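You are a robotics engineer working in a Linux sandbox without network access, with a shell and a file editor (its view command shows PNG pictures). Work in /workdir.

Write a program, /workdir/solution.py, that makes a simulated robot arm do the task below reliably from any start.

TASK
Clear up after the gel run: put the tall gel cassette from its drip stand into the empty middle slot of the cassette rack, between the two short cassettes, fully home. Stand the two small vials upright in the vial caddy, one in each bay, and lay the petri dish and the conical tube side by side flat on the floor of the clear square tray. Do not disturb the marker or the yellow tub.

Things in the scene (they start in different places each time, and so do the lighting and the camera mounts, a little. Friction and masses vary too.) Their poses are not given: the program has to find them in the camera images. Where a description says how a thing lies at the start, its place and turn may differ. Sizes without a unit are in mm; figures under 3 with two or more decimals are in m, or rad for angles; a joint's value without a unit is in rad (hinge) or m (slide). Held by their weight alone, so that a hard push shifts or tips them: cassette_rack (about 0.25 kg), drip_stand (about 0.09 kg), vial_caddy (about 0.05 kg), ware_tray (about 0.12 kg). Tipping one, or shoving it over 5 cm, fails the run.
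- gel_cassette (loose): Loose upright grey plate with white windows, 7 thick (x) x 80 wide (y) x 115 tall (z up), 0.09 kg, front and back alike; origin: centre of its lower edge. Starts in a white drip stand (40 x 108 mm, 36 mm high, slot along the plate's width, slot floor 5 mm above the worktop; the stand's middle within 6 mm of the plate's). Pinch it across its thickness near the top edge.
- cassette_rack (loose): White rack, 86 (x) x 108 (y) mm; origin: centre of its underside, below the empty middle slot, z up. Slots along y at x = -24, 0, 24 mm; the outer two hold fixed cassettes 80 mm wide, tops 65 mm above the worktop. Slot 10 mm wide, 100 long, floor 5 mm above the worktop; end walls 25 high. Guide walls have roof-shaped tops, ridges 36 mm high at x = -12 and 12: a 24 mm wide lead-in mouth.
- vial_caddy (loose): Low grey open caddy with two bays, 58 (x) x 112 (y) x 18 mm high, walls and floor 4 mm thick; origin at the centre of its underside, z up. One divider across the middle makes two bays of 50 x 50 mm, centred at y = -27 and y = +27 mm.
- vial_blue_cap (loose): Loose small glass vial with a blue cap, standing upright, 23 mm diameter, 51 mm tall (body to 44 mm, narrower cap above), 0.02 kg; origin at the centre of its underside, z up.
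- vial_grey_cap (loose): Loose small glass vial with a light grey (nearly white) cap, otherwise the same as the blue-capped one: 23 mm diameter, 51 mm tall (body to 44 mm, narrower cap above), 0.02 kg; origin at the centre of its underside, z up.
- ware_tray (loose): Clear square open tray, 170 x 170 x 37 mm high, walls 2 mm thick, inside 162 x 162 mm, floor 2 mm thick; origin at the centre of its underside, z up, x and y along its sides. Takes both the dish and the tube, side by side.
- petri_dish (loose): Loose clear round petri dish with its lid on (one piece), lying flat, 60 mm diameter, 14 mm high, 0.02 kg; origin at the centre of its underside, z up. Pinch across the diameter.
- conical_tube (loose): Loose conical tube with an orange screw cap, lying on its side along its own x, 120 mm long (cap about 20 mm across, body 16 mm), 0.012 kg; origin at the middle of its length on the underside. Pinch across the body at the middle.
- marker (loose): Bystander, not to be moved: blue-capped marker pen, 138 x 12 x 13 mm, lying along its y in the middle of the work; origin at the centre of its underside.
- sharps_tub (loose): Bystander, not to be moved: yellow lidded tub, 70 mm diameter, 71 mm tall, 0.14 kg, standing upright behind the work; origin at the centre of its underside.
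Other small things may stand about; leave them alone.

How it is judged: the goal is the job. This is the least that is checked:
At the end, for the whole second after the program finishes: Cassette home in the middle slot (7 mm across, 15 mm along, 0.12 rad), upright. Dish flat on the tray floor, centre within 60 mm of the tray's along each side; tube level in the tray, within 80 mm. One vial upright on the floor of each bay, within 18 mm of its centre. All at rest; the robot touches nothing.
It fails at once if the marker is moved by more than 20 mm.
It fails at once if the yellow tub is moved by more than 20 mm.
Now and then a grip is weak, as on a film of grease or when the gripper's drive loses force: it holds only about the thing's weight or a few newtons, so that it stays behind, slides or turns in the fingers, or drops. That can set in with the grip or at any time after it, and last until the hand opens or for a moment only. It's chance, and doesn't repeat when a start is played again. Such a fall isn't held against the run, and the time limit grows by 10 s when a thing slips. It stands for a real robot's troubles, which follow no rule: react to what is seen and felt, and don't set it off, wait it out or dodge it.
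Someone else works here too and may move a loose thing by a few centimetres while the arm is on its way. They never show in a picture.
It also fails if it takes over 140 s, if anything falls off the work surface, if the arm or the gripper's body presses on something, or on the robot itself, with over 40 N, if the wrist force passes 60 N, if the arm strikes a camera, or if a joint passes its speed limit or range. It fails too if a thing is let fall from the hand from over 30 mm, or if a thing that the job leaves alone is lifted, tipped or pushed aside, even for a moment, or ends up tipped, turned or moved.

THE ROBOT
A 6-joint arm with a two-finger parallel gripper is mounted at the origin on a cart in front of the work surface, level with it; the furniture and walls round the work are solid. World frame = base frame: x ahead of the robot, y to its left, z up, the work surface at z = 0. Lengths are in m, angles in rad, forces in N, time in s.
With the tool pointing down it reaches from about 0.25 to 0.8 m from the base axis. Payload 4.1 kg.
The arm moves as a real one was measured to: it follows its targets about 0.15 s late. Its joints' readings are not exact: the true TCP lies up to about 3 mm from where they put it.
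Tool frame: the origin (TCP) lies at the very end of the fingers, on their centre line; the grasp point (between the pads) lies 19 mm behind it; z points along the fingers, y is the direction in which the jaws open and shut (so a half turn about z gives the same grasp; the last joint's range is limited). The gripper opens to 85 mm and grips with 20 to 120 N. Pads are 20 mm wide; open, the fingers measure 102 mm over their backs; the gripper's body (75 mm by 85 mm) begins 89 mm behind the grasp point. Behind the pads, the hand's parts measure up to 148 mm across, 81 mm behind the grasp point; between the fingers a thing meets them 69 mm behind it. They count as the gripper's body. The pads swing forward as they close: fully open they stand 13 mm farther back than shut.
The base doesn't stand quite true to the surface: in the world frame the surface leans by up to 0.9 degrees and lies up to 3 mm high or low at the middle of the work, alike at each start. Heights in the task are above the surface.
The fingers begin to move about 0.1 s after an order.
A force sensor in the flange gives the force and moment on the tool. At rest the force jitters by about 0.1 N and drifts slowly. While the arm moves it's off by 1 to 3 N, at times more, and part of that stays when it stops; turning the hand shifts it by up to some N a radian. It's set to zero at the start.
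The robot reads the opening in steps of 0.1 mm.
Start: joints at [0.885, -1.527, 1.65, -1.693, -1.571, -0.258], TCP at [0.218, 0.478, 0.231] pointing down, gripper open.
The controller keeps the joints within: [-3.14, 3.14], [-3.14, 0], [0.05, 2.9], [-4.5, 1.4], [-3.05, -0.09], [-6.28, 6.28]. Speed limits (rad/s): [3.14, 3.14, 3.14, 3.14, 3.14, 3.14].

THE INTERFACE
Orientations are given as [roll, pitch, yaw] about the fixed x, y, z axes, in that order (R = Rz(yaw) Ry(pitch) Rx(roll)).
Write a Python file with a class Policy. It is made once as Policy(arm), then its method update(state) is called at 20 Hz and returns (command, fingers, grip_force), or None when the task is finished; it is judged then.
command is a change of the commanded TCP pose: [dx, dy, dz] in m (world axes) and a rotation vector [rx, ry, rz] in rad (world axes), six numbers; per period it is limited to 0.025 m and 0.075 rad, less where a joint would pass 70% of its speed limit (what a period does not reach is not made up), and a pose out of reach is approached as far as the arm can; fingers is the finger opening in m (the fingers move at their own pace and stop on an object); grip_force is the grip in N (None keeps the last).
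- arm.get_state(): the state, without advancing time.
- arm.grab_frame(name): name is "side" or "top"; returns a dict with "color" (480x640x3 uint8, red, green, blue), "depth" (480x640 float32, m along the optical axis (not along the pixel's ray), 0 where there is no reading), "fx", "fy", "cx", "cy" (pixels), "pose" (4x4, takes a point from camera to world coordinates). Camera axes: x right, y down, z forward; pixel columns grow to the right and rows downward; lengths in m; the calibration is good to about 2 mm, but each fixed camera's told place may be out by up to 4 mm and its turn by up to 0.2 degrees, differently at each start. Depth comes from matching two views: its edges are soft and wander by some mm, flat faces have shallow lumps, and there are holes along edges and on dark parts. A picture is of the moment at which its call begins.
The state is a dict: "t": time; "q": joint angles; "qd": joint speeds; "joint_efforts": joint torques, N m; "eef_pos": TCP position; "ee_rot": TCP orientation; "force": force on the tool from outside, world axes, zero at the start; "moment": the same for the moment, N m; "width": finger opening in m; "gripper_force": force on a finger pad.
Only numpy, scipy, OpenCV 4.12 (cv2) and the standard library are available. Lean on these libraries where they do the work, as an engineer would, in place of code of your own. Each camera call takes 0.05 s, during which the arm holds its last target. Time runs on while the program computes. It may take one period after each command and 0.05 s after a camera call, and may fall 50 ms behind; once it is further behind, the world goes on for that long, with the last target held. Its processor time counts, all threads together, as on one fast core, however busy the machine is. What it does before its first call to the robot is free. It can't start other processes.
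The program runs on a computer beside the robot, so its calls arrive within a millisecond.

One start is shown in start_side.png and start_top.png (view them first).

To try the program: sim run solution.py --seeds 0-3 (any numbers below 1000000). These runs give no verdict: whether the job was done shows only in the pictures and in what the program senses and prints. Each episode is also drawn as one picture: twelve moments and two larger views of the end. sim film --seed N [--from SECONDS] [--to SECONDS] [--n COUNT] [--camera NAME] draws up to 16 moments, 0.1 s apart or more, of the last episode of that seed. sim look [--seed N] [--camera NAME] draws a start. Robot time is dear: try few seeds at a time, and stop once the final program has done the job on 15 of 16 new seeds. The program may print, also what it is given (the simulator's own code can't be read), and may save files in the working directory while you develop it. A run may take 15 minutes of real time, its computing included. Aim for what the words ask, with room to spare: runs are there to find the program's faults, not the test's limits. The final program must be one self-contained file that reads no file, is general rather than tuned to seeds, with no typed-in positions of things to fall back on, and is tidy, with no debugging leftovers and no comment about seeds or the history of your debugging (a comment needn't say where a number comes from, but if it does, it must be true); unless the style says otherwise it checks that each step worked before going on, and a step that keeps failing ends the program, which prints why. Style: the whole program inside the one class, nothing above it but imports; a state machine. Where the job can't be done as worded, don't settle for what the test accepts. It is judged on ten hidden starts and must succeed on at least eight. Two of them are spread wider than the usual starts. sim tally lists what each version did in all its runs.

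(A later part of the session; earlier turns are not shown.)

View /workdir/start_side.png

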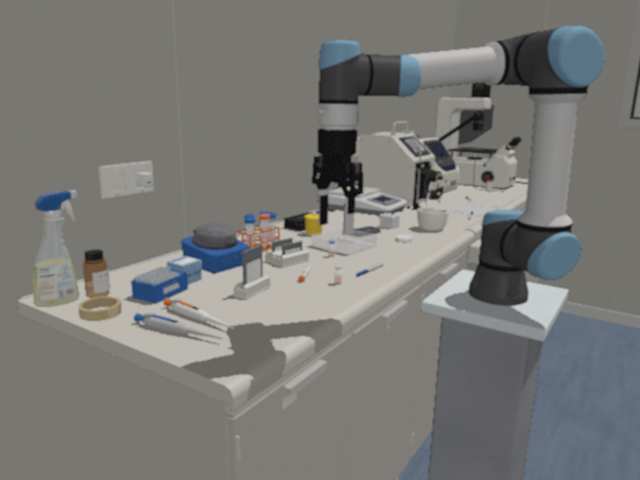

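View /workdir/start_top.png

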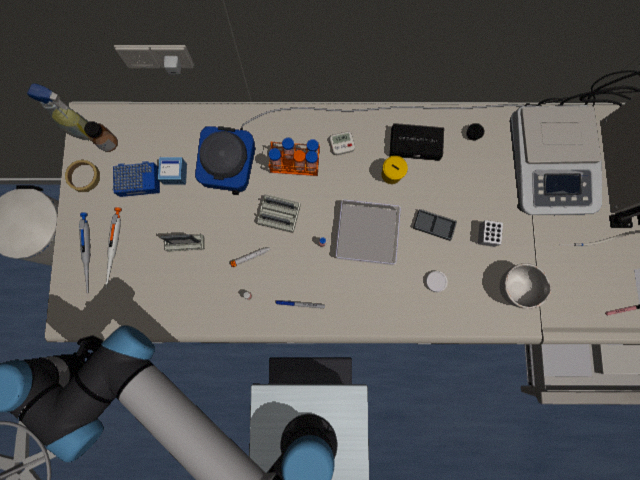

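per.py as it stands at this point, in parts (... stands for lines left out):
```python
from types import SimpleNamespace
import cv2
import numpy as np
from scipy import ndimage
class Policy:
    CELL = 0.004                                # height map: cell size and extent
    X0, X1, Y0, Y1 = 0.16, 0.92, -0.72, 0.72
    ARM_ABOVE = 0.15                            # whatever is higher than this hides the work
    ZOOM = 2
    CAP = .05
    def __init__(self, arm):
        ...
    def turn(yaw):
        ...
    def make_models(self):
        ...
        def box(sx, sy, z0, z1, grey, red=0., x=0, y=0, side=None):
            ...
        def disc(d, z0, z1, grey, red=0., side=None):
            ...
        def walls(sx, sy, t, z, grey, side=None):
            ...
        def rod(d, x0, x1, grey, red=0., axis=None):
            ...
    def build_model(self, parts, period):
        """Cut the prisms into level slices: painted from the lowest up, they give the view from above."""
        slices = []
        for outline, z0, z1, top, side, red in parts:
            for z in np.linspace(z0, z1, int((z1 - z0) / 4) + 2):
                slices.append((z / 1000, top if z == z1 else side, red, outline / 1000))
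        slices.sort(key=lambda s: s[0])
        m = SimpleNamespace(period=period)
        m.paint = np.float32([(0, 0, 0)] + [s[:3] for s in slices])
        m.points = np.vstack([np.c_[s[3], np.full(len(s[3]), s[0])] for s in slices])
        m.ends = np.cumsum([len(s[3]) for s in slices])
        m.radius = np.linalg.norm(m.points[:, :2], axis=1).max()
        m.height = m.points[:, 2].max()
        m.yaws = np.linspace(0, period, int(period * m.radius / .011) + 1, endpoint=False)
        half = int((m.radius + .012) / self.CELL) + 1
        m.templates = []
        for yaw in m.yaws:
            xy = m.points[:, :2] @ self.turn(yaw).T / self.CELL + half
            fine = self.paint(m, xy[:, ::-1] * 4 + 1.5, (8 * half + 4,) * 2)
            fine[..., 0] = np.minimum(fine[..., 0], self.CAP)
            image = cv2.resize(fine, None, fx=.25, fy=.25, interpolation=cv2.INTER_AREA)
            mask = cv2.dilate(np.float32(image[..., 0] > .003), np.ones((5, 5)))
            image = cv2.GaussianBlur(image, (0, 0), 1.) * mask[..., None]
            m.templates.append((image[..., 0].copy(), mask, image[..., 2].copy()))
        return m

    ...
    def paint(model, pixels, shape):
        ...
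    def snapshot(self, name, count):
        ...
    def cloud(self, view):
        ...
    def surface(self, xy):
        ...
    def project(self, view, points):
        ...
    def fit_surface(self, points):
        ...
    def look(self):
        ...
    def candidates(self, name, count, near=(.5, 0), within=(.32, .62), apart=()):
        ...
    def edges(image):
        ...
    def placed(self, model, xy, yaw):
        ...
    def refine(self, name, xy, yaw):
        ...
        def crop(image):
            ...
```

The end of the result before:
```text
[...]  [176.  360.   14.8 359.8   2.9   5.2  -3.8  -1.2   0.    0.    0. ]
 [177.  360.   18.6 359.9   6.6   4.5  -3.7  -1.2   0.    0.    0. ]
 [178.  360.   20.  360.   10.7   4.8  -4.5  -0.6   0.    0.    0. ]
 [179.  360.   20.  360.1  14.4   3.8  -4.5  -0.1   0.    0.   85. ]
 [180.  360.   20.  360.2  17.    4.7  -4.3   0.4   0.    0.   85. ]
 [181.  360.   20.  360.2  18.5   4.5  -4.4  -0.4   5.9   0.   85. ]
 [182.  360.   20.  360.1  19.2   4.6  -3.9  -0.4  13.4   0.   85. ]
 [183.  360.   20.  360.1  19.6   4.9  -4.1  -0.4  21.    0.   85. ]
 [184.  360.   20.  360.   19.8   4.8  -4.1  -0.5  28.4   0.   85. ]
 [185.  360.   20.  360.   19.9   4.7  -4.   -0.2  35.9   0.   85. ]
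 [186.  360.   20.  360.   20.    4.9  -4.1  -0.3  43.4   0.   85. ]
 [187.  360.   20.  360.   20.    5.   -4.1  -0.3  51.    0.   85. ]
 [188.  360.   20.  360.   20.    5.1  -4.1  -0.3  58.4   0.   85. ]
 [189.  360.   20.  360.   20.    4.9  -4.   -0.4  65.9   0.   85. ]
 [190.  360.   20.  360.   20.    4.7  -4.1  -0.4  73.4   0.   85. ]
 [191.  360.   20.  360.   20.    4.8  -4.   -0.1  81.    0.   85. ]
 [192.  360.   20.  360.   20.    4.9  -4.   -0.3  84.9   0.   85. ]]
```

```bash
cd /workdir; cat > solution.py <<'E'
from types import SimpleNamespace

import cv2
import numpy as np
from scipy import ndimage
from scipy.spatial import cKDTree
from scipy.spatial.transform import Rotation


class Policy:
    """Clears up after the gel run.

    A state machine: each state is a generator method that yields one motion command per period and
    returns the name of the next state.

        survey -> choose -> inspect -> reach -> grip -> carry -> set_down -> release -> check -> choose
        choose -> finish, once a look at the whole bench shows everything in place
        a step that goes wrong -> recover -> survey;   too many of those -> give_up

    Things are kept in the top camera's x and y, with heights above the worktop. A hand pose is
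    (x, y, z, yaw, tilt); `to_robot` takes it to the arm's own frame.
    """

    DT = .05
    CELL = .004                                  # height map: cell size, corner and number of cells
    CORNER = np.array([.16, -.72])
    GRID = (190, 360)
    SEARCH_CAP = .05                             # the coarse search ignores height above this
    ZOOM = 2                                     # the fine fit works on half pixels
    ARM_ABOVE = .15                              # anything seen higher than this is the arm
    CRUISE = .175                                # fingertip height of the empty hand on its way
    CREEP = .012                                 # speed wherever a hard contact can happen
    GRIP = 25.
    TRIES = 5
    HOME = {"dish": "tray", "tube": "tray", "blue vial": "caddy", "grey vial": "caddy", "cassette": "rack"}
    SEARCH_ORDER = ("rack", "cassette", "tray", "tube", "marker", "dish", "blue vial", "grey vial", "caddy")

    def __init__(self, arm):
        cv2.setNumThreads(1)
        self.arm = arm
        self.models = self.make_models()
        self.things = {}
        self.plane = self.view = self.side = self.clutter = None
        self.offset, self.offset_rows = np.zeros(2), []      # camera xy minus arm xy
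        self.touches = []                                    # (xy, felt minus seen worktop height)
        self.tries = dict.fromkeys([*self.HOME, "survey"], 0)
        self.job = self.now = self.target = self.reason = None
        self.holding = self.surveyed = False
        self.forces = []
        self.opening, self.grip_force = .085, self.GRIP
        self.enter("survey")

    # ------------------------------------------------------------------ the state machine

    def enter(self, state):
        self.state, self.steps = state, getattr(self, state)()

    def update(self, state):
        self.now = state
        self.forces = self.forces[-4:] + [np.array(state["force"])]
        if self.target is None:
            self.target = np.r_[state["eef_pos"], state["ee_rot"][2], 0.]
        if self.holding and state["width"] < .5 * self.job.width:
            self.holding = False
            self.enter(self.trouble("slipped out of the fingers"))
        while True:
            try:
                return next(self.steps), self.opening, self.grip_force
            except StopIteration as end:
                if end.value is None:
                    return None
                self.enter(end.value)

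    def say(self, text):
        print(f"{self.now['t']:6.1f} s  {text}")

    def trouble(self, what):
        self.reason = f"{self.job.name}: {what}"
        self.say(self.reason)
        return "recover"

    def survey(self):
        """Find every thing, with the arm out of the camera's way."""
        if self.things:
            yield from self.park()
        yield from self.wait(.1)
        self.look()
        missing = []
        for name in self.SEARCH_ORDER:
            if not self.locate(name, anywhere=True):
                self.things.pop(name, None)
                missing.append(name)
        self.map_clutter()
        needed = [name for name in missing if name != "marker"]
        self.tries["survey"] = self.tries["survey"] + 1 if needed else 0
        if needed:
            self.reason = "cannot find the " + ", ".join(needed)
            self.say(self.reason)
            if self.tries["survey"] < 3:
                return "survey"
        self.surveyed = True
        return "choose"

    def choose(self):
        """Take the next thing that is not yet in place, putting off one that is hemmed in."""
        yield from ()
        undone = [name for name in self.HOME if not self.in_place(name)]
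        if not undone:
            return "finish" if self.surveyed else "survey"
        able = [name for name in undone if name in self.things and self.HOME[name] in self.things
                and self.tries[name] < self.TRIES]
        if not able:
            return "give_up"
        room = {}
        for name in able:
            room[name] = self.plan_grasp(name).room
            if room[name] > .006:
                break
        name = max(room, key=room.get)
        self.tries[name] += 1
        self.job = SimpleNamespace(name=name)
        return "inspect"

    def inspect(self):
        """Look again from close by, as things may have been moved, and plan the grasp."""
        name = self.job.name
        self.surveyed = False
        if not (yield from self.look_at(self.things[name], onward=self.things[name].xy)):
            return self.trouble("bumped into something on the way")
        if not self.locate(name):
            return self.trouble("is not where it was")
        self.job = self.plan_grasp(name)
        if self.job.room < .001:
            return self.trouble("no room for the fingers")
        return "reach"

    def reach(self):
        """Bring the open fingers down round the thing, slowly where they could land on it."""
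        job = self.job
        self.opening = job.opening
        pose = self.to_robot(job.pose)
        back = self.setback(job.opening) * np.cos(pose[4])
        worktop = pose[2] - job.pose[2] - back + job.corner
        doubt = .004 if self.touches else .009
        if not ((yield from self.travel(pose, max(self.target[2], worktop + self.CRUISE)))
                and (yield from self.move(self.at(pose, worktop + job.top + doubt + .002)))):
            return self.trouble("bumped into something on the way")
        yield from self.settle()
        if self.has_moved(job.name):
            self.say(f"{job.name}: has been moved")
            self.tries[job.name] -= .75
            return "choose"
        contact = yield from self.creep(worktop - 2 * doubt if job.low else worktop + job.top - doubt - .003)
        if job.low:
            if contact is None or contact.z > worktop + doubt + .003:
                return self.trouble("the fingers did not find the worktop beside it")
            self.touches.append((job.pose[:2], contact.z - worktop + self.felt_height(job.pose[:2])))
            pose[2] += contact.z - worktop
        elif contact is not None:
            return self.trouble("a finger landed on something")
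        if not (yield from self.move(pose, .06)):
            return self.trouble("a finger met something")
        yield from self.settle()
        return "grip"

    def grip(self):
        job = self.job
        self.grip_force = job.force
        yield from self.fingers(0.)
        if abs(self.now["width"] - job.width) > .004:
            return self.trouble(f"the fingers closed to {self.now['width'] * 1000:.0f} mm")
        job.picked, job.offset = self.target.copy(), self.offset.copy()
        lifted = self.things.pop(job.name)
        if lifted.model == "cassette":
            self.things["stand"] = SimpleNamespace(model="stand", xy=lifted.xy, yaw=lifted.yaw)
        self.holding = True
        return "carry"

    def carry(self):
        """Carry the thing, no higher than need be, to just above its place."""
        job = self.job
        home = self.HOME[job.name]
        for _ in range(3):
            job.place = self.plan_place()
            pose = self.to_robot(job.place.pose)
            if not ((yield from self.travel(pose, self.carry_height(job.place.pose[:2]), .3))
                    and (yield from self.move(self.at(pose, pose[2] + job.place.lead)))):
                return self.trouble("bumped into something while carried")
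            yield from self.settle()
            if not self.has_moved(home):
                return "insert" if home == "rack" else "set_down"
            self.say(f"{home}: has been moved")
            yield from self.look_at(self.things[home])
            self.locate(home)
        return self.trouble(f"the {home} will not stay put")

    def set_down(self):
        """Lower the thing until it is felt to stand on the floor of its place."""
        pose = self.to_robot(self.job.place.pose)
        contact = yield from self.creep(pose[2] - .008, 1.5)
        if contact is not None:
            yield from self.move(self.at(pose, contact.z + .0005))
        return "release"

    def insert(self):
        """Feel the cassette into the slot, stepping aside from whatever stops it short of home."""
        pose = self.to_robot(self.job.place.pose)
        across = self.turn(self.things["rack"].yaw)[:, 0]
        along = np.array([-across[1], across[0]])
        stops = []
        for _ in range(10):
            contact = yield from self.creep(pose[2] - .008)
            if contact is None or contact.z < pose[2] + .005:
                break
            if len(stops) >= 3 and np.ptp(stops[-3:] + [contact.z]) < .0015:
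                break                                        # a level floor: it sits lower in the fingers
            stops.append(contact.z)
            push = contact.force[:2] @ across
            lever = contact.lever @ along
            if abs(push) > .3 * contact.force[2]:
                step = .003 * np.sign(push) * across
            elif abs(lever) > .02 and len(stops) % 2:
                step = -.006 * np.sign(lever) * along
            else:
                step = .004 * np.sign((pose[:2] - self.target[:2]) @ across + 1e-6) * across
            yield from self.move(np.r_[self.target[:2] + step, contact.z + .003, pose[3:]])
            yield from self.settle()
        else:
            return self.trouble("will not go into the slot")
        if contact is not None:
            yield from self.move(self.at(self.target, contact.z + .0005))
        return "release"

    def release(self):
        job = self.job
        yield from self.settle()
        self.holding = False
        job.left = self.target.copy()
        yield from self.fingers(job.place.opening)
        if not (yield from self.rise()):
            return self.trouble("the fingers caught on something")
        self.things[job.name] = job.place.thing
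        return "check"

    def check(self):
        """See that the thing is where it was put; where that is also tells the camera's offset."""
        job = self.job
        home = self.HOME[job.name]
        waiting = [self.things[name].xy for name in self.HOME if name in self.things and not self.in_place(name)]
        if not waiting:
            return "survey"
        yield from self.look_at(self.things[home], onward=waiting[0])
        if not (self.locate(home) and self.locate(job.name) and self.in_place(job.name)):
            return self.trouble("is not in place after being set down")
        self.say(f"{job.name}: in place")
        self.learn_offset()
        return "choose"

    def recover(self):
        """Put down gently whatever is still held, and get clear."""
        self.target[:3] = self.now["eef_pos"] + (0, 0, .002)
        yield from self.wait(.3)
        yield from self.rise()
        return "survey"

    def finish(self):
        yield from self.wait(.2)
        self.say("done: everything is in place")

    def give_up(self):
        yield from self.rise()
        undone = ", ".join(name for name in self.HOME if not self.in_place(name))
        self.say(f"giving up, not in place: {undone} ({self.reason})")

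    # ------------------------------------------------------------------ motion

    @staticmethod
    def turn(yaw):
        c, s = np.cos(yaw), np.sin(yaw)
        return np.array([[c, -s], [s, c]])

    @staticmethod
    def attitude(pose):
        return Rotation.from_euler("xyz", [np.pi, pose[4], pose[3]])

    @staticmethod
    def at(pose, z):
        return np.r_[pose[:2], z, pose[3:]]

    @staticmethod
    def setback(opening):
        """How far the fingertips stand behind the TCP at this opening."""
        return max(.013 * ((opening - .015) / .07) ** 2, 0.)

    def felt_height(self, xy):
        if not self.touches:
            return 0.
        weights = [1 / (np.sum((at - xy) ** 2) + .05 ** 2) for at, _ in self.touches]
        return np.average([dz for _, dz in self.touches], weights=weights)

    def to_robot(self, pose):
        return np.r_[pose[:2] - self.offset, pose[2] + self.surface(pose) + self.felt_height(pose[:2]), pose[3:]]

    def step_to(self, pose):
        turn = (self.attitude(pose) * self.attitude(self.target).inv()).as_rotvec()
        command = np.r_[pose[:3] - self.target[:3], turn]
        self.target = np.array(pose, float)
        return command

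    def wait(self, seconds):
        for _ in range(round(seconds / self.DT)):
            yield np.zeros(6)

    def settle(self):
        for _ in range(12):
            if np.linalg.norm(self.now["eef_pos"] - self.target[:3]) < .0007 and abs(self.now["qd"]).max() < .03:
                return
            yield np.zeros(6)

    def move(self, goal, speed=.25):
        """Move smoothly in a straight line; back off and return False on a bump."""
        start, change = self.target.copy(), goal - self.target
        distance = np.linalg.norm(change[:3])
        swing = abs(np.arctan2(goal[1], goal[0]) - np.arctan2(start[1], start[0]))
        angle = np.linalg.norm(change[3:])
        seconds = max(np.pi / 2 * max(distance / speed, angle / 1.3, (angle + swing) / 1.8), np.sqrt(distance / .35))
        count = int(np.ceil(seconds / self.DT))
        for i in range(1, count + 1):
            if np.linalg.norm(self.forces[-1] - self.forces[0]) > 9 and i > 4:
                back = self.now["eef_pos"] - .004 * change[:3] / max(distance, 1e-6) - self.target[:3]
                yield self.step_to(self.target + np.r_[back * min(1, .024 / np.linalg.norm(back)), 0, 0])
                return False
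            yield self.step_to(start + change * (1 - np.cos(np.pi * i / count)) / 2)
        return True

    def travel(self, goal, height, speed=.42):
        """Rise to the given height if below it, then move across to above the goal."""
        if height > self.target[2] + .001 and not (yield from self.move(self.at(self.target, height))):
            return False
        return (yield from self.move(self.at(goal, height), speed))

    def rise(self):
        height = self.surface(self.target) + self.CRUISE
        return (yield from self.travel(np.r_[self.target[:4], 0.], max(height, self.target[2])))

    def creep(self, z, limit=2.5):
        """Go down slowly towards z; on contact spring back and report it."""
        force, moment = np.mean(self.forces[-2:], 0), np.array(self.now["moment"])
        for _ in range(int((self.target[2] - z) / (self.CREEP * self.DT)) + 5):
            felt = self.now["force"] - force
            if felt[2] > limit or np.linalg.norm(felt) > 2 * limit:
                twist = self.now["moment"] - moment
                contact = SimpleNamespace(z=self.now["eef_pos"][2], force=felt,
                                          lever=np.array([-twist[1], twist[0]]) / max(felt[2], limit))
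                yield self.step_to(self.at(self.target, contact.z + .004))
                yield self.step_to(self.at(self.target, contact.z + .002))
                yield from self.wait(.1)
                return contact
            yield self.step_to(self.at(self.target, max(z, self.target[2] - self.CREEP * self.DT)))
        return None

    def fingers(self, opening):
        """Open or close, and wait until the fingers have stopped."""
        self.opening, widths = opening, []
        while len(widths) < 30 and (len(widths) < 5 or np.ptp(widths[-3:]) > .0003):
            widths.append(self.now["width"])
            yield np.zeros(6)

    # ------------------------------------------------------------------ keeping out of the camera's way

    def arm_shadow(self, xy, z):
        """Discs on the worktop that the arm hides from the top camera, hand down at (xy, z)."""
        radius = np.sqrt(xy @ xy - .133 ** 2)
        frame = self.turn(np.arctan2(xy[1], xy[0]) - np.arctan2(.133, radius))
        out, up = radius - .1, z + .308 - .163
        span = np.hypot(out, up)
        lift = np.arctan2(up, out) + np.arccos(np.clip((.425 ** 2 + span ** 2 - .392 ** 2) / (.85 * span), -1, 1))
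        elbow = .425 * np.cos(lift), .163 + .425 * np.sin(lift)
        links = [((0, .138, .163, .07), (elbow[0], .138, elbow[1], .07)),
                 ((elbow[0], 0, elbow[1], .06), (out, 0, z + .308, .05)),
                 ((out, 0, z + .308, .05), (out, .14, z + .308, .05)),
                 ((out, .133, z + .34, .05), (radius, .133, z + .34, .05)),
                 ((radius, .133, z + .34, .05), (radius, .133, z + .1, .07)),
                 ((radius, .133, z + .1, .07), (radius, .133, z, .05))]
        balls = np.vstack([np.linspace(a, b, 6) for a, b in links])
        camera = self.view.pose[:3, 3]
        scale = camera[2] / (camera[2] - balls[:, 2])
        return camera[:2] + (balls[:, :2] @ frame.T - camera[:2]) * scale[:, None], balls[:, 3] * scale

    def viewpoint(self, points, spots, height, onward):
        """The spot, least out of the way, from which the arm hides none of the points."""
        def cost(xy):
            centres, radii = self.arm_shadow(xy, height)
            gap = (np.linalg.norm(points[:, None] - centres, axis=2) - radii).min()
            way = np.linalg.norm(xy - self.target[:2]) + np.linalg.norm(xy - onward)
            return way + 30 * max(.025 - gap, 0)
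        return min((xy for xy in spots if .33 < np.linalg.norm(xy) < .7), key=cost)

    def outline(self, thing):
        """Where a thing appears on the worktop as seen from the top camera."""
        points, camera = self.placed(thing), self.view.pose[:3, 3]
        flat = camera[:2] + (points[:, :2] - camera[:2]) * camera[2] / (camera[2] - points[:, 2:])
        hull = cv2.convexHull(np.float32(flat))[:, 0]
        return np.vstack([hull, (hull + np.roll(hull, 1, 0)) / 2])

    def look_at(self, thing, onward=None):
        nearest = .36 if self.holding else .24               # a held thing stays over the bench
        spots = [np.array([x, y]) for x in np.arange(nearest, .62, .06) for y in np.arange(-.48, .5, .06)]
        height = self.CRUISE + (self.job.hang if self.holding else 0)
        xy = self.viewpoint(self.outline(thing), spots, height, thing.xy if onward is None else onward)
        arrived = yield from self.travel(np.r_[xy, 0, self.target[3:]], height + self.surface(xy))
        yield from self.wait(.15)
        self.look()
        return arrived

    def park(self):
        """Go beside the bench, where the arm hides nothing; on a repeated survey, to the other side."""
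        side = np.sign(self.target[1]) * (-1 if self.tries["survey"] == 2 else 1)
        xy = np.array([.22, .42]) if side > 0 else np.array([.24, -.3])
        height = self.CRUISE + .02
        if self.target[1] * side < 0:
            yield from self.travel(np.r_[max(self.target[0], .36), 0, 0, self.target[3], 0], height)
        yield from self.travel(np.r_[xy, 0, self.target[3], 0], height)

    # ------------------------------------------------------------------ planning

    def in_place(self, name):
        thing, home = self.things.get(name), self.things.get(self.HOME[name])
        if thing is None or home is None:
            return False
        x, y = abs((thing.xy - home.xy) @ self.turn(home.yaw))
        if name == "cassette":
            return thing.model == "racked cassette" and x < .006 and y < .014
        if name == "dish":
            return max(x, y) < .054
        if name == "tube":
            return abs((self.placed(thing)[:, :2] - home.xy) @ self.turn(home.yaw)).max() < .085
        return thing.model == name and x < .016 and abs(y - .027) < .016

    def hand_points(self, opening):
        """Points on the outside of the hand, in the tool frame."""
        half, back = opening / 2, self.setback(opening)
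        rows = [(.011, half + out, back + up) for out in (0, .009) for up in (0, .012, .025)]
        rows += [(.014, half + .013, back + .04), (.018, half + .02, back + .055), (.02, max(half + .027, .05), .08),
                 (.02, max(half + .032, .064), .1), (.02, half, .07), (.037, .02, .108), (.03, .042, .108),
                 (.04, .02, .15), (.05, .03, .22)]
        return np.array([(x, s * y, -z) for w, y, z in rows for x in (-w, 0, w) for s in (-1, 1)])

    def obstacles(self, skip=None):
        """Points filling everything that stands on the bench."""
        return np.vstack([self.clutter] + [self.placed(thing, "solid") for name, thing in self.things.items()
                                           if name != skip])

    def room_near(self, xy, skip=None):
        """A function giving the gap, up to 20 mm, between some points near xy and the obstacles."""
        points = self.obstacles(skip)
        tree = cKDTree(points[np.linalg.norm(points[:, :2] - xy, axis=1) < .22])
        return lambda probe: min(tree.query(probe, distance_upper_bound=.02)[0].min(), .02)

    def nearest_yaw(self, yaw, period=np.pi):
        """The equivalent yaw that is closest to the hand's, drawn towards the middle of the wrist's range."""
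        about = np.clip(self.target[3], -2.5, 2.5)
        return about + (yaw - about + period / 2) % period - period / 2

    def plan_grasp(self, name):
        """Of the ways to pinch a thing, the one that leaves the fingers most room."""
        thing = self.things[name]
        any_way = np.radians(np.arange(0, 180, 12))
        width, tip, openings, yaws, shifts = {
            "dish": (.06, .002, (.085, .078, .072), any_way, (0,)),
            "tube": (.016, .002, (.05, .04, .033, .027), [thing.yaw], (.004, .016, -.008)),
            "cassette": (.007, .085, (.05, .036), [thing.yaw + np.pi / 2], (0,)),
        }.get(name, (.023, .02, (.06, .048, .038), any_way, (0,)))
        gap, options = self.room_near(thing.xy, name), []
        for opening in openings:
            hand = self.hand_points(opening)
            for yaw in yaws:
                for shift in shifts:
                    pose = np.r_[thing.xy + shift * self.turn(thing.yaw)[:, 0], tip - self.setback(width),
                                 self.nearest_yaw(yaw), 0.]
                    room = min(gap(self.attitude(pose).apply(hand) + pose[:3]), (opening - width) / 2 + .002)
                    score = room - .001 * abs(pose[3] - self.target[3]) - .1 * abs(shift - shifts[0])
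                    options.append((score, room, opening, pose))
        _, room, opening, pose = max(options, key=lambda option: option[0])
        return SimpleNamespace(name=name, thing=thing, pose=pose, room=room, opening=opening, width=width,
                               top=self.models[thing.model].height, low=tip < .005, corner=0., force=self.GRIP,
                               hang=pose[2] - (.005 if name == "cassette" else 0))

    def plan_place(self):
        """Of the ways to put the held thing in its place, the one with most room."""
        job = self.job
        home = self.things[self.HOME[job.name]]
        quarter = np.pi / 2
        if home.model == "tray":
            floor, lead, opening = .002, .02, job.width + .016
            aside, twist = (.034, 0) if job.name == "dish" else (.04, quarter)
            spots = [(self.turn(k * quarter) @ (aside, 0), k * quarter + twist) for k in range(4)]
        elif home.model == "caddy":
            floor, lead, opening = .004, .026, .044
            taken = [(self.things[name].xy - home.xy) @ self.turn(home.yaw)[:, 1]
                     for name in ("blue vial", "grey vial") if self.in_place(name)]
            spots = [((0, y), quarter + twist) for y in (-.027, .027) for twist in np.radians(np.arange(-90, 90, 15))
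                     if not any(y * other > 0 for other in taken)]
        else:
            floor, lead, opening = .005, .068, .03
            spots = [((0, 0), quarter)]
        model = "racked cassette" if job.name == "cassette" else job.name
        in_hand = (job.thing.xy - job.pose[:2]) @ self.turn(job.pose[3])
        gap, hand, options = self.room_near(home.xy), self.hand_points(opening), []
        for spot, twist in spots:
            yaw, xy = self.nearest_yaw(home.yaw + twist), home.xy + self.turn(home.yaw) @ spot
            pose = np.r_[xy - self.turn(yaw) @ in_hand, floor + job.hang, yaw, 0.]
            thing = SimpleNamespace(model=model, xy=xy, yaw=job.thing.yaw + yaw - job.pose[3])
            room = gap(self.attitude(pose).apply(hand) + pose[:3])
            if home.model == "tray":
                room = min(room, gap(self.placed(thing, "solid")))
            score = min(room, .014) - .0006 * abs(yaw - self.target[3]) - .002 * abs(np.cos(twist)) * (home.model == "caddy")
            options.append((score, pose, thing))
        _, pose, thing = max(options, key=lambda option: option[0])
        return SimpleNamespace(pose=pose, thing=thing, lead=lead, opening=opening)

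    def carry_height(self, goal):
        """TCP height at which the hand and the held thing clear everything on the way to the goal."""
        points, start = self.obstacles(), self.target[:2] + self.offset
        way = goal - start
        along = np.clip((points[:, :2] - start) @ way / (way @ way + 1e-9), 0, 1)
        aside = np.linalg.norm(points[:, :2] - start - along[:, None] * way, axis=1)
        load = points[aside < self.models[self.job.name].radius + .025, 2].max(initial=0) + self.job.hang
        hand = (points[:, 2] - np.interp(aside, (.06, .09), (0, .07)))[aside < .1].max(initial=0)
        return max(load, hand) + .025 + max(self.surface(start), self.surface(goal)) + self.felt_height(goal)

    def learn_offset(self):
        """A round thing ends up centred between the jaws, so seeing it there calibrates the camera."""
        job = self.job
        if self.models[job.thing.model].period:
            return
        carried = np.outer(self.turn(job.left[3])[:, 0], self.turn(job.picked[3])[:, 0])
        row, value = np.eye(2) - carried, self.things[job.name].xy - job.left[:2] - carried @ job.offset
        if np.linalg.norm(row @ self.offset - value) < (.008 if self.offset_rows else .016):
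            self.offset_rows.append((row, value))
            rows, values = zip(*self.offset_rows, (.4 * np.eye(2), np.zeros(2)))
            self.offset = np.linalg.lstsq(np.vstack(rows), np.hstack(values), rcond=None)[0]

    # ------------------------------------------------------------------ models of the things

    def make_models(self):
        """Each thing as upright prisms (mm), with rough brightness and redness relative to the worktop."""
        def box(sx, sy, z0, z1, grey, red=0., x=0, y=0, side=None):
            outline = np.array([[-1, -1], [1, -1], [1, 1], [-1, 1]]) * (sx / 2, sy / 2) + (x, y)
            return outline, z0, z1, grey, grey if side is None else side, red

        def disc(d, z0, z1, grey, red=0., side=None):
            a = np.linspace(0, 2 * np.pi, 20, endpoint=False)
            return d / 2 * np.c_[np.cos(a), np.sin(a)], z0, z1, grey, grey if side is None else side, red

        def walls(sx, sy, z, grey, side):
            return ([box(4, sy, 0, z, grey, x=s * (sx / 2 - 2), side=side) for s in (-1, 1)]
                    + [box(sx, 4, 0, z, grey, y=s * (sy / 2 - 2), side=side) for s in (-1, 1)])

        def rod(d, x0, x1, grey, red=0., axis=None):
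            return [box(x1 - x0, d * k, 0, (axis or d / 2) + d * up, grey, red, x=(x0 + x1) / 2)
                    for k, up in ((1, .25), (.6, .47))]

        plate = [box(7, 80, 5, 120, -.8, side=-1.)]
        stand = [box(15, 108, 0, 32, 0, x=x) for x in (-12.5, 12.5)]
        rack = ([box(86, 108, 0, 5, 0)] + [box(14, 108, 0, 32, .2, x=x, side=-.1) for x in (-36, -12, 12, 36)]
                + [box(86, 4, 0, 25, .2, y=y, side=-.1) for y in (-52, 52)]
                + [box(7, 80, 5, 65, -.8, x=x, side=-1.) for x in (-24, 24)])
        glass = [disc(23, 0, 22, -.4, .5), disc(23, 22, 44, -.3, .3)]
        parts = {                                            # name: (turn after which it looks the same, prisms)
            "tray": (90, [box(170, 170, 0, 2, -.25)] + walls(170, 170, 37, .1, -.25)),
            "caddy": (180, [box(58, 112, 0, 4, -.6), box(58, 4, 0, 18, -.6, side=-1.1)] + walls(58, 112, 18, -.6, -1.1)),
            "rack": (180, rack),
            "stand": (180, stand),
            "cassette": (180, stand + plate),
            "racked cassette": (180, rack + plate),
            "dish": (0, [disc(60, 0, 14, .3, side=-.2)]),
            "tube": (360, rod(16, -48, 47, .3, axis=9) + rod(9, -60, -48, .3, axis=8) + rod(20, 47, 60, -.2, 1.)),
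            "marker": (360, rod(12, -69, 21, .2) + rod(13, 21, 69, -1., -.6)),
            "blue vial": (0, glass + [disc(18, 44, 51, -.4, -1.)]),
            "grey vial": (0, glass + [disc(18, 44, 51, .3)]),
        }
        return {name: self.build_model(prisms, np.radians(period)) for name, (period, prisms) in parts.items()}

    def build_model(self, prisms, period):
        """Cut the prisms into level slices: painted from the lowest up, they give the view from above."""
        slices = sorted(((z / 1000, top if z == z1 else side, red, outline / 1000)
                         for outline, z0, z1, top, side, red in prisms
                         for z in np.linspace(z0, z1, int((z1 - z0) / 4) + 2)), key=lambda s: s[0])
        m = SimpleNamespace(period=period, templates=[])
        m.paint = np.float32([(0, 0, 0)] + [s[:3] for s in slices])
        m.corners = np.vstack([np.c_[s[3], np.full(len(s[3]), s[0])] for s in slices])
        m.ends = np.cumsum([len(s[3]) for s in slices])
        m.radius, m.height = np.linalg.norm(m.corners[:, :2], axis=1).max(), m.corners[:, 2].max()
        rims = np.vstack([np.r_[np.linspace(a, b, int(np.linalg.norm(b - a) / .004) + 2).T,
                                np.full((1, int(np.linalg.norm(b - a) / .004) + 2), z)].T
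                          for z, _, _, outline in slices if z > .005 for a, b in zip(outline, np.roll(outline, 1, 0))])
        m.solid = rims[np.unique(np.round(rims / .003), axis=0, return_index=True)[1]]
        m.yaws = np.linspace(0, period, int(period * m.radius / .011) + 1, endpoint=False)
        half = int((m.radius + .012) / self.CELL) + 1
        for yaw in m.yaws:
            cells = m.corners[:, :2] @ self.turn(yaw).T / self.CELL + half
            image = self.paint(m, cells[:, ::-1] * 4 + 1.5, (8 * half + 4,) * 2)
            image[..., 0] = np.minimum(image[..., 0], self.SEARCH_CAP)
            image = cv2.resize(image, None, fx=.25, fy=.25, interpolation=cv2.INTER_AREA)
            mask = cv2.dilate(np.float32(image[..., 0] > .003), np.ones((5, 5)))
            image = cv2.GaussianBlur(image, (0, 0), 1.) * mask[..., None]
            m.templates.append((image[..., 0].copy(), mask, image[..., 2].copy()))
        return m

    @staticmethod
    def paint(model, pixels, shape):
        """Height, brightness and redness of a model whose corners fall on the given pixels."""
        index = np.zeros(shape, np.int32)
        corners = np.round(pixels * 16).astype(np.int32)
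        for i, (start, end) in enumerate(zip(np.r_[0, model.ends], model.ends)):
            cv2.fillConvexPoly(index, corners[start:end], i + 1, cv2.LINE_8, 4)
        return model.paint[index]

    def placed(self, thing, which="corners", turned=0.):
        points = getattr(self.models[thing.model], which)
        return np.c_[points[:, :2] @ self.turn(thing.yaw + turned).T + thing.xy, points[:, 2]]

    # ------------------------------------------------------------------ seeing

    def snapshot(self, camera, count):
        """The mean of a few frames, with a point for each pixel (heights above the worktop)."""
        frames = [self.arm.grab_frame(camera) for _ in range(count)]
        f = frames[0]
        hits = sum(np.float32(g["depth"] > 0) for g in frames)
        view = SimpleNamespace(pose=f["pose"], focal=np.array([f["fx"], f["fy"]]), centre=np.array([f["cx"], f["cy"]]),
                               depth=sum(g["depth"] for g in frames) / np.maximum(hits, 1), valid=hits >= count / 2,
                               color=sum(np.float32(g["color"]) for g in frames) / count)
        v, u = np.indices(hits.shape, np.float32)
        rays = cv2.merge([(u - float(f["cx"])) / float(f["fx"]) * view.depth,
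                          (v - float(f["cy"])) / float(f["fy"]) * view.depth, view.depth])
        view.points = cv2.transform(rays, view.pose[:3])
        if self.plane is None:
            self.fit_worktop(view.points[view.valid])
        view.points[..., 2] -= self.surface(view.points)
        return view

    def fit_worktop(self, points):
        p = points[(points[:, 0] > .25) & (points[:, 0] < .8) & (abs(points[:, 1]) < .6)][::3]
        design = np.c_[p[:, :2], np.ones(len(p))]
        self.plane = np.zeros(3)
        for band in (.02, .01, .005, .004, .004):
            near = abs(design @ self.plane - p[:, 2]) < band
            self.plane = np.linalg.lstsq(design[near], p[near, 2], rcond=None)[0]

    def surface(self, xy):
        return xy[..., 0] * self.plane[0] + xy[..., 1] * self.plane[1] + self.plane[2]

    def project(self, points):
        world = np.array(points, float)
        world[..., 2] += self.surface(world)
        camera = (world - self.view.pose[:3, 3]) @ self.view.pose[:3, :3]
        return camera[..., :2] / camera[..., 2:] * self.view.focal + self.view.centre

    def look(self):
        """Take pictures, and make maps of height and redness from the top one."""
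        view = self.view = self.snapshot("top", 3)
        self.side = self.snapshot("side", 2)
        height = view.points[..., 2]
        view.hidden = cv2.dilate(np.uint8(view.valid & (height > self.ARM_ABOVE)), np.ones((9, 9))) > 0
        view.known = view.valid & ~view.hidden
        view.height = np.where(view.known, np.maximum(height, -.005), 0).astype(np.float32)
        cells = np.round((view.points[..., :2] - self.CORNER) / self.CELL).astype(int)
        use = view.known & (height > -.01) & (cells >= 0).all(2) & (cells < self.GRID).all(2)
        flat = np.ravel_multi_index(cells[use].T, self.GRID)
        count = np.bincount(flat, minlength=np.prod(self.GRID)).reshape(self.GRID)
        gap, nearest = ndimage.distance_transform_edt(count == 0, return_indices=True)
        red = np.log((view.color[use, 0] + 10) / (view.color[use, 1] + 10))
        view.map, view.red = (
            np.float32((np.bincount(flat, values, count.size).reshape(self.GRID) / np.maximum(count, 1))[tuple(nearest)]
                       * (gap < 2)) for values in (height[use], red - np.median(red)))

    def without(self, things, margin):
        """The height map with these things wiped off."""
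        heights = self.view.map.copy()
        for thing in things:
            cells = (self.placed(thing)[:, :2] - self.CORNER) / self.CELL
            hull = cv2.convexHull(np.int32(np.round(cells[:, ::-1])))
            cv2.polylines(heights, [hull], True, 0, margin)
            if thing.model != "tray":
                cv2.fillConvexPoly(heights, hull, 0)
        return heights

    def map_clutter(self):
        """Columns of points for whatever stands about besides the known things."""
        heights = self.without(self.things.values(), 7)
        heights *= cv2.blur(heights, (3, 3)) > .008
        self.clutter = np.vstack([
            np.c_[np.argwhere(heights > z) * self.CELL + self.CORNER, np.minimum(heights[heights > z], z + .01)]
            for z in np.arange(0, self.ARM_ABOVE, .01)])

    def candidates(self, model, heights, near, within):
        """Coarse search: the places where a model best explains the height map."""
        m = self.models[model]
        half = len(m.templates[0][0]) // 2
        lo = np.maximum(np.int32((np.subtract(near, within) - self.CORNER) / self.CELL), 0)
        hi = np.int32((np.add(near, within) - self.CORNER) / self.CELL) + 2 * half + 2
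        heights, red = (np.pad(image, half)[lo[0]:hi[0], lo[1]:hi[1]]
                        for image in (np.minimum(heights, self.SEARCH_CAP), self.view.red))
        scores = []
        for shape, mask, tint in m.templates:
            score = (2 * cv2.matchTemplate(heights, shape, cv2.TM_CCORR)
                     - cv2.matchTemplate(heights ** 2, mask, cv2.TM_CCORR)) / (shape ** 2).sum()
            if tint.any():
                score += np.clip(cv2.matchTemplate(red, tint, cv2.TM_CCORR) / (tint ** 2).sum(), -.4, .4) * bool(m.period)
            scores.append(score)
        best, which = np.max(scores, 0), np.argmax(scores, 0)
        peaks = sorted(map(tuple, np.argwhere((best == ndimage.maximum_filter(best, 13)) & (best > .1))),
                       key=lambda p: -best[p])
        spots = [SimpleNamespace(model=model, xy=self.CORNER + (lo + p) * self.CELL, yaw=m.yaws[which[p]]) for p in peaks]
        return [spot for spot in spots if np.linalg.norm(spot.xy) < .82]

    @staticmethod
    def edges(image):
        """Edge strength and direction (as a doubled angle, so that light-dark equals dark-light)."""
        gx, gy = (cv2.Sobel(image, cv2.CV_32F, *d, scale=1 / 8) for d in ((1, 0), (0, 1)))
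        mean = np.full((1, image.shape[2]), 1 / image.shape[2])
        xx, yy, xy = (cv2.transform(a * b, mean) for a, b in ((gx, gx), (gy, gy), (gx, gy)))
        norm = xx + yy + .025 ** 2
        return (xx - yy) / norm, 2 * xy / norm

    def refine(self, guess):
        """Fine fit: draw the model as the top camera would see it; match height, colour and edges."""
        m, view, zoom, slack = self.models[guess.model], self.view, self.ZOOM, 5 * self.ZOOM
        turns = np.radians(np.arange(-9, 10, 3)) if m.period else np.zeros(1)
        pixels = [self.project(self.placed(guess, turned=turned)) for turned in turns]
        lo = np.floor(np.min(pixels, (0, 1))) - 4
        size = np.int32(np.ceil(np.max(pixels, (0, 1))) + 5 - lo) * zoom
        warp = np.c_[np.eye(2) / zoom, lo - slack / zoom]

        def crop(image):
            return cv2.warpAffine(np.float32(image), warp, tuple(size + 2 * slack), borderMode=cv2.BORDER_REPLICATE,
                                  flags=cv2.INTER_LINEAR | cv2.WARP_INVERSE_MAP)

        color = np.log(crop(view.color) + 10)
        shown, known, height = crop(~view.hidden), crop(view.known), crop(view.height)
        height = np.where(known > .3, height / np.maximum(known, .3),
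                          cv2.blur(height, (9, 9)) / np.maximum(cv2.blur(known, (9, 9)), .01))
        grey, red = color.mean(2), color[..., 0] - color[..., 1]
        seen = [height, np.clip(grey - np.median(grey), -1, .3), red - np.median(red), *self.edges(color)]
        seen = [image * shown for image in seen]
        terms, drawn = [], []
        for p in pixels:
            image = self.paint(m, (p - lo) * zoom, tuple(size[::-1]))
            mask = cv2.dilate(np.float32(image[..., 0] > .003), np.ones((6 * zoom + 1,) * 2))
            tone = cv2.GaussianBlur(image[..., 1:], (0, 0), .6 * zoom)
            want = [cv2.GaussianBlur(image[..., 0], (0, 0), 1.3 * zoom), tone[..., 0], tone[..., 1]]
            want = [(w - (w * mask).sum() / mask.sum()) * mask for w in want] + list(self.edges(tone))
            match = [cv2.matchTemplate(s, w, cv2.TM_CCORR) for s, w in zip(seen, want)]
            energy = [(w ** 2).sum() + 1e-6 for w in want]
            terms.append([match[0] / energy[0], match[1] / energy[1], match[2] / max(energy[2], 5),
                          (match[3] + match[4]) / (energy[3] + energy[4])])
            drawn.append((want[0], mask > 0))
        scores = np.tensordot([1, .5, .5, 1], terms, (0, 1))
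        peak = np.unravel_index(scores.argmax(), scores.shape)
        exact = np.array(peak, float)
        for axis in range(3):
            line = scores[peak[:axis] + (slice(None),) + peak[axis + 1:]]
            if 0 < peak[axis] < len(line) - 1:
                a, b, c = line[peak[axis] - 1:peak[axis] + 2]
                exact[axis] += (a - c) / (2 * (a - 2 * b + c) - 1e-9)
        middle = np.r_[guess.xy, m.height / 2]
        jacobian = (self.project(middle + .01 * np.eye(3)[:2]) - self.project(middle)).T / .01
        found = SimpleNamespace(model=guess.model, yaw=guess.yaw + np.interp(exact[0], np.arange(len(turns)), turns),
                                xy=guess.xy + np.linalg.solve(jacobian, (exact[:0:-1] - slack) / zoom))
        want, mask = drawn[peak[0]]
        window = np.s_[peak[1]:peak[1] + size[1], peak[2]:peak[2] + size[0]]
        found.terms = np.array(terms)[peak[0], :, peak[1], peak[2]]
        found.fit = 1 - np.var((height[window] - want)[mask]) / np.var(want[mask])
        found.quality = found.fit + found.terms[3] + .5 * min(found.terms[2], 1)
        return found

    def locate(self, name, anywhere=False):
        """Update where a thing is from the last look; False if it is not seen."""
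        last = self.things.get(name)
        others = [thing for other, thing in self.things.items() if other not in (name, self.HOME.get(name), "stand")
                  and self.HOME.get(other) != name]
        model = last.model if last else name
        found = self.refine(last) if last else None
        if found is None or found.quality < 1.1 or np.linalg.norm(found.xy - last.xy) > .005:
            near, within = ((.5, 0), (.32, .62)) if anywhere else (last.xy, .08)
            fits = []
            for guess in self.candidates(model, self.without(others, 3), near, within)[:6]:
                fits.append(self.refine(guess))
                if fits[-1].quality > 1.25 and (len(fits) > 1 or "vial" not in name):
                    break
            found = max(fits, key=lambda fit: fit.quality, default=None)
        if found is None or found.quality < .9:
            return False
        found.marks = [self.marks(view, found) for view in (self.side, self.view)]
        self.things[name] = found
        return True

    def marks(self, view, thing):
        """The pixels that show a thing in a picture, and their depths."""
        m = self.models[thing.model]
        height = view.points[..., 2]
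        pixels = np.flatnonzero(view.valid & (abs(view.points[..., 0] - thing.xy[0]) < m.radius + .02)
                                & (abs(view.points[..., 1] - thing.xy[1]) < m.radius + .02)
                                & (height > .004) & (height < m.height + .01))
        near = cKDTree(self.placed(thing, "solid")).query(view.points.reshape(-1, 3)[pixels], distance_upper_bound=.015)[0]
        pixels = pixels[np.isfinite(near)]
        return pixels, view.depth.ravel()[pixels]

    def has_moved(self, name):
        """Whether a camera now sees past where a thing was: the arm can only make depths shorter."""
        for camera, (pixels, depths) in zip(("side", "top"), self.things[name].marks):
            view = self.snapshot(camera, 2)
            deeper = (view.depth.ravel()[pixels] - depths)[view.valid.ravel()[pixels]] > .011
            if deeper.sum() > max(6, .06 * len(pixels)):
                return True
        return False
E
cat > dev.py <<'E'


import pickle as _pk, os as _os, time as _tm
_Base = Policy
np.set_printoptions(precision=4, suppress=True, linewidth=200)
class Policy(_Base):
    def __init__(self, arm):
        self.log = []; self.frames = []
        outer = self
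        class A:
            def grab_frame(s, n):
                f = arm.grab_frame(n); outer.frames.append((outer.now['t'], outer.state, n, f)); return f
        self.tag = None
        super().__init__(A())
    def enter(self, s):
        if self.now is not None and VERB: self.say('   -> ' + s + ' w%.1f gf%.1f' % (self.now['width']*1e3, self.now['gripper_force']))
        super().enter(s)
    def locate(self, name, *a, **k):
        old = self.things.get(name); r = super().locate(name, *a, **k); f = self.things.get(name)
        if r and (VERB or (old is not None and np.linalg.norm(f.xy-old.xy) > .008)): self.say('      loc %s %s yaw %.1f d %s q %.2f fit %.2f marks %s' % (f.model, f.xy, np.degrees(f.yaw), None if old is None else np.round((f.xy-old.xy)*1e3, 1), f.quality, f.fit, [len(m[0]) for m in f.marks]))
        return r
    def creep(self, z, *a):
        c = yield from super().creep(z, *a)
        if VERB or self.state == 'insert': self.say('      creep to %.4f: %s' % (z, c and (round(c.z, 4), c.force.round(1), c.lever.round(3))))
        return c
    def learn_offset(self):
        super().learn_offset()
        if VERB: self.say('      offset %s touches %s' % (self.offset, [round(t[1], 4) for t in self.touches]))
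    def dump(self):
        if self.tag is None: self.tag = '%.3f' % self.view.pose[0, 3] + '_%.3f' % self.view.pose[2, 3]; print('tag', self.tag)
        _pk.dump(dict(log=self.log, frames=self.frames), open('logs/%s.pkl' % self.tag, 'wb'))
    def update(self, st):
        r = super().update(st)
        self.log.append((st['t'], self.state, self.target.copy(), st['eef_pos'], st['force'], st['moment'], st['width'], st['gripper_force'], self.opening, st['q']))
        if r is None: self.dump()
        return r
VERB = _os.path.exists('verb')
E
mkdir -p logs; touch verb; cat > go.sh <<'E'
cat solution.py dev.py $2 > try.py; sim run try.py --seeds $1
E
bash go.sh 0-0
```

```text
seed 0: stopped at 16.04 s: the program stopped with an error, or used up its computing time (16.04 s, 1.29 s of it while the program computed)
  peaks (forces smoothed over 0.04 s; joint_speed as a share of its limit): {'wrist_N': 27.19, 'joint_speed': 0.39}
  printed:
    Traceback (most recent call last):
      File "/workdir/try.py", line 850, in update
        r = super().update(st)
      File "/workdir/try.py", line 68, in update
        return next(self.steps), self.opening, self.grip_force
               ~~~~^^^^^^^^^^^^
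      File "/workdir/try.py", line 128, in inspect
        if not (yield from self.look_at(self.things[name], onward=self.things[name].xy)):
                ^^^^^^^^^^^^^^^^^^^^^^^^^^^^^^^^^^^^^^^^^^^^^^^^^^^^^^^^^^^^^^^^^^^^^^^
      File "/workdir/try.py", line 409, in look_at
        height = self.CRUISE + (self.job.hang if self.holding else 0)
                                ^^^^^^^^^^^^^
    AttributeError: 'types.SimpleNamespace' object has no attribute 'hang'
       0.1 s        loc rack [0.5429 0.4087] yaw 158.1 d None q 1.51 fit 0.90 marks [1098, 1530]
       0.1 s        loc cassette [0.6822 0.0376] yaw 163.0 d None q 1.78 fit 0.96 marks [722, 752]
       0.1 s        loc tray [ 0.5535 -0.3205] yaw 82.3 d None q 1.24 fit 0.55 marks [576, 1674]
       0.1 s        loc tube [0.5599 0.0408] yaw 263.8 d None q 1.64 fit 0.76 marks [25, 307]
       0.1 s        loc marker [0.3632 0.0176] yaw 96.7 d None q 1.73 fit 0.62 marks [0, 307]
       0.1 s        loc dish [ 0.4212 -0.1919] yaw 0.0 d None q 1.44 fit 0.85 marks [31, 347]
       0.1 s        loc blue vial [ 0.3715 -0.3161] yaw 0.0 d None q 1.99 fit 0.93 marks [41, 177]
       0.1 s        loc grey vial [0.388  0.2535] yaw 0.0 d None q 1.66 fit 0.90 marks [80, 171]
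       0.1 s        loc caddy [ 0.696  -0.1298] yaw 156.9 d None q 1.30 fit 0.46 marks [116, 772]
       0.1 s     -> choose w85.4 gf0.0
       0.1 s     -> inspect w85.4 gf0.0
       3.1 s        loc dish [ 0.4214 -0.1923] yaw 0.0 d [ 0.2 -0.4] q 1.42 fit 0.84 marks [9, 392]
       3.1 s     -> reach w85.0 gf0.0
       7.9 s        creep to -0.0307: (np.float64(-0.0109), array([-4.5,  4.3, 15.9]), array([-0.062,  0.059]))
       8.3 s     -> grip w85.0 gf0.0
       8.8 s     -> carry w58.0 gf24.9
       9.0 s  dish: bumped into something while carried
       9.0 s     -> recover w57.8 gf26.8
      10.4 s     -> survey w57.8 gf26.8
      11.5 s        loc rack [0.543  0.4091] yaw 158.0 d [0.1 0.4] q 1.49 fit 0.88 marks [1133, 1477]
      11.5 s        loc cassette [0.6824 0.0374] yaw 163.3 d [ 0.2 -0.1] q 1.77 fit 0.96 marks [713, 770]
      11.5 s        loc tray [ 0.5536 -0.3207] yaw 82.3 d [ 0.  -0.2] q 1.28 fit 0.57 marks [599, 1601]
      11.5 s        loc tube [0.5601 0.0408] yaw 263.6 d [ 0.2 -0. ] q 1.60 fit 0.72 marks [22, 324]
      11.5 s        loc marker [0.3638 0.0175] yaw 97.5 d [ 0.6 -0.1] q 1.62 fit 0.50 marks [0, 360]
      11.5 s        loc blue vial [ 0.3716 -0.3166] yaw 0.0 d [ 0.1 -0.6] q 2.01 fit 0.92 marks [57, 184]
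      11.5 s        loc grey vial [0.3881 0.2535] yaw 0.0 d [0.1 0. ] q 1.60 fit 0.90 marks [75, 169]
      11.5 s        loc caddy [ 0.6959 -0.1298] yaw 156.9 d [-0.1  0. ] q 1.39 fit 0.54 marks [74, 780]
      11.5 s  cannot find the dish
      11.5 s     -> survey w57.8 gf26.8
      12.2 s        loc rack [0.5432 0.4092] yaw 158.0 d [0.1 0.1] q 1.51 fit 0.90 marks [1136, 1507]
      12.2 s        loc cassette [0.6824 0.0376] yaw 163.1 d [0.  0.1] q 1.78 fit 0.95 marks [702, 750]
      12.2 s        loc tray [ 0.5535 -0.3207] yaw 82.3 d [-0.  0.] q 1.31 fit 0.60 marks [627, 1639]
      12.2 s        loc tube [0.5583 0.0409] yaw 265.7 d [-1.8  0.1] q 1.70 fit 0.81 marks [14, 334]
      12.2 s        loc marker [0.3637 0.0174] yaw 97.6 d [-0.1 -0.1] q 1.70 fit 0.59 marks [0, 331]
      12.2 s        loc blue vial [ 0.3713 -0.3162] yaw 0.0 d [-0.2  0.4] q 1.99 fit 0.91 marks [38, 194]
      12.2 s        loc grey vial [0.3879 0.2537] yaw 0.0 d [-0.2  0.2] q 1.62 fit 0.88 marks [73, 155]
      12.2 s        loc caddy [ 0.6959 -0.1299] yaw 156.9 d [ 0. -0.] q 1.40 fit 0.53 marks [66, 747]
      12.2 s  cannot find the dish
      12.2 s     -> survey w57.8 gf26.8
      15.8 s        loc rack [0.5431 0.4092] yaw 158.0 d [-0. -0.] q 1.52 fit 0.90 marks [1140, 1504]
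      15.8 s        loc cassette [0.6825 0.0376] yaw 163.0 d [ 0.1 -0. ] q 1.76 fit 0.95 marks [720, 778]
      15.8 s        loc tray [ 0.5535 -0.3207] yaw 82.4 d [ 0. -0.] q 1.29 fit 0.57 marks [382, 1607]
      15.8 s        loc tube [0.5591 0.0409] yaw 264.4 d [0.8 0. ] q 1.57 fit 0.68 marks [6, 353]
      15.8 s        loc marker [0.3638 0.0173] yaw 97.6 d [ 0.1 -0.1] q 1.62 fit 0.51 marks [0, 336]
      15.8 s        loc blue vial [ 0.3713 -0.316 ] yaw 0.0 d [-0.   0.2] q 1.99 fit 0.90 marks [45, 177]
      15.8 s        loc grey vial [0.3884 0.253 ] yaw 0.0 d [ 0.5 -0.7] q 1.59 fit 0.90 marks [84, 172]
      15.8 s        loc caddy [ 0.6958 -0.1297] yaw 156.9 d [-0.1  0.2] q 1.40 fit 0.54 marks [55, 762]
      15.8 s  cannot find the dish
      15.8 s     -> choose w57.8 gf26.8
      15.8 s     -> inspect w57.8 gf26.8
seed 0 drawn, picture: /workdir/pics/film_43_0.png
1 run
```

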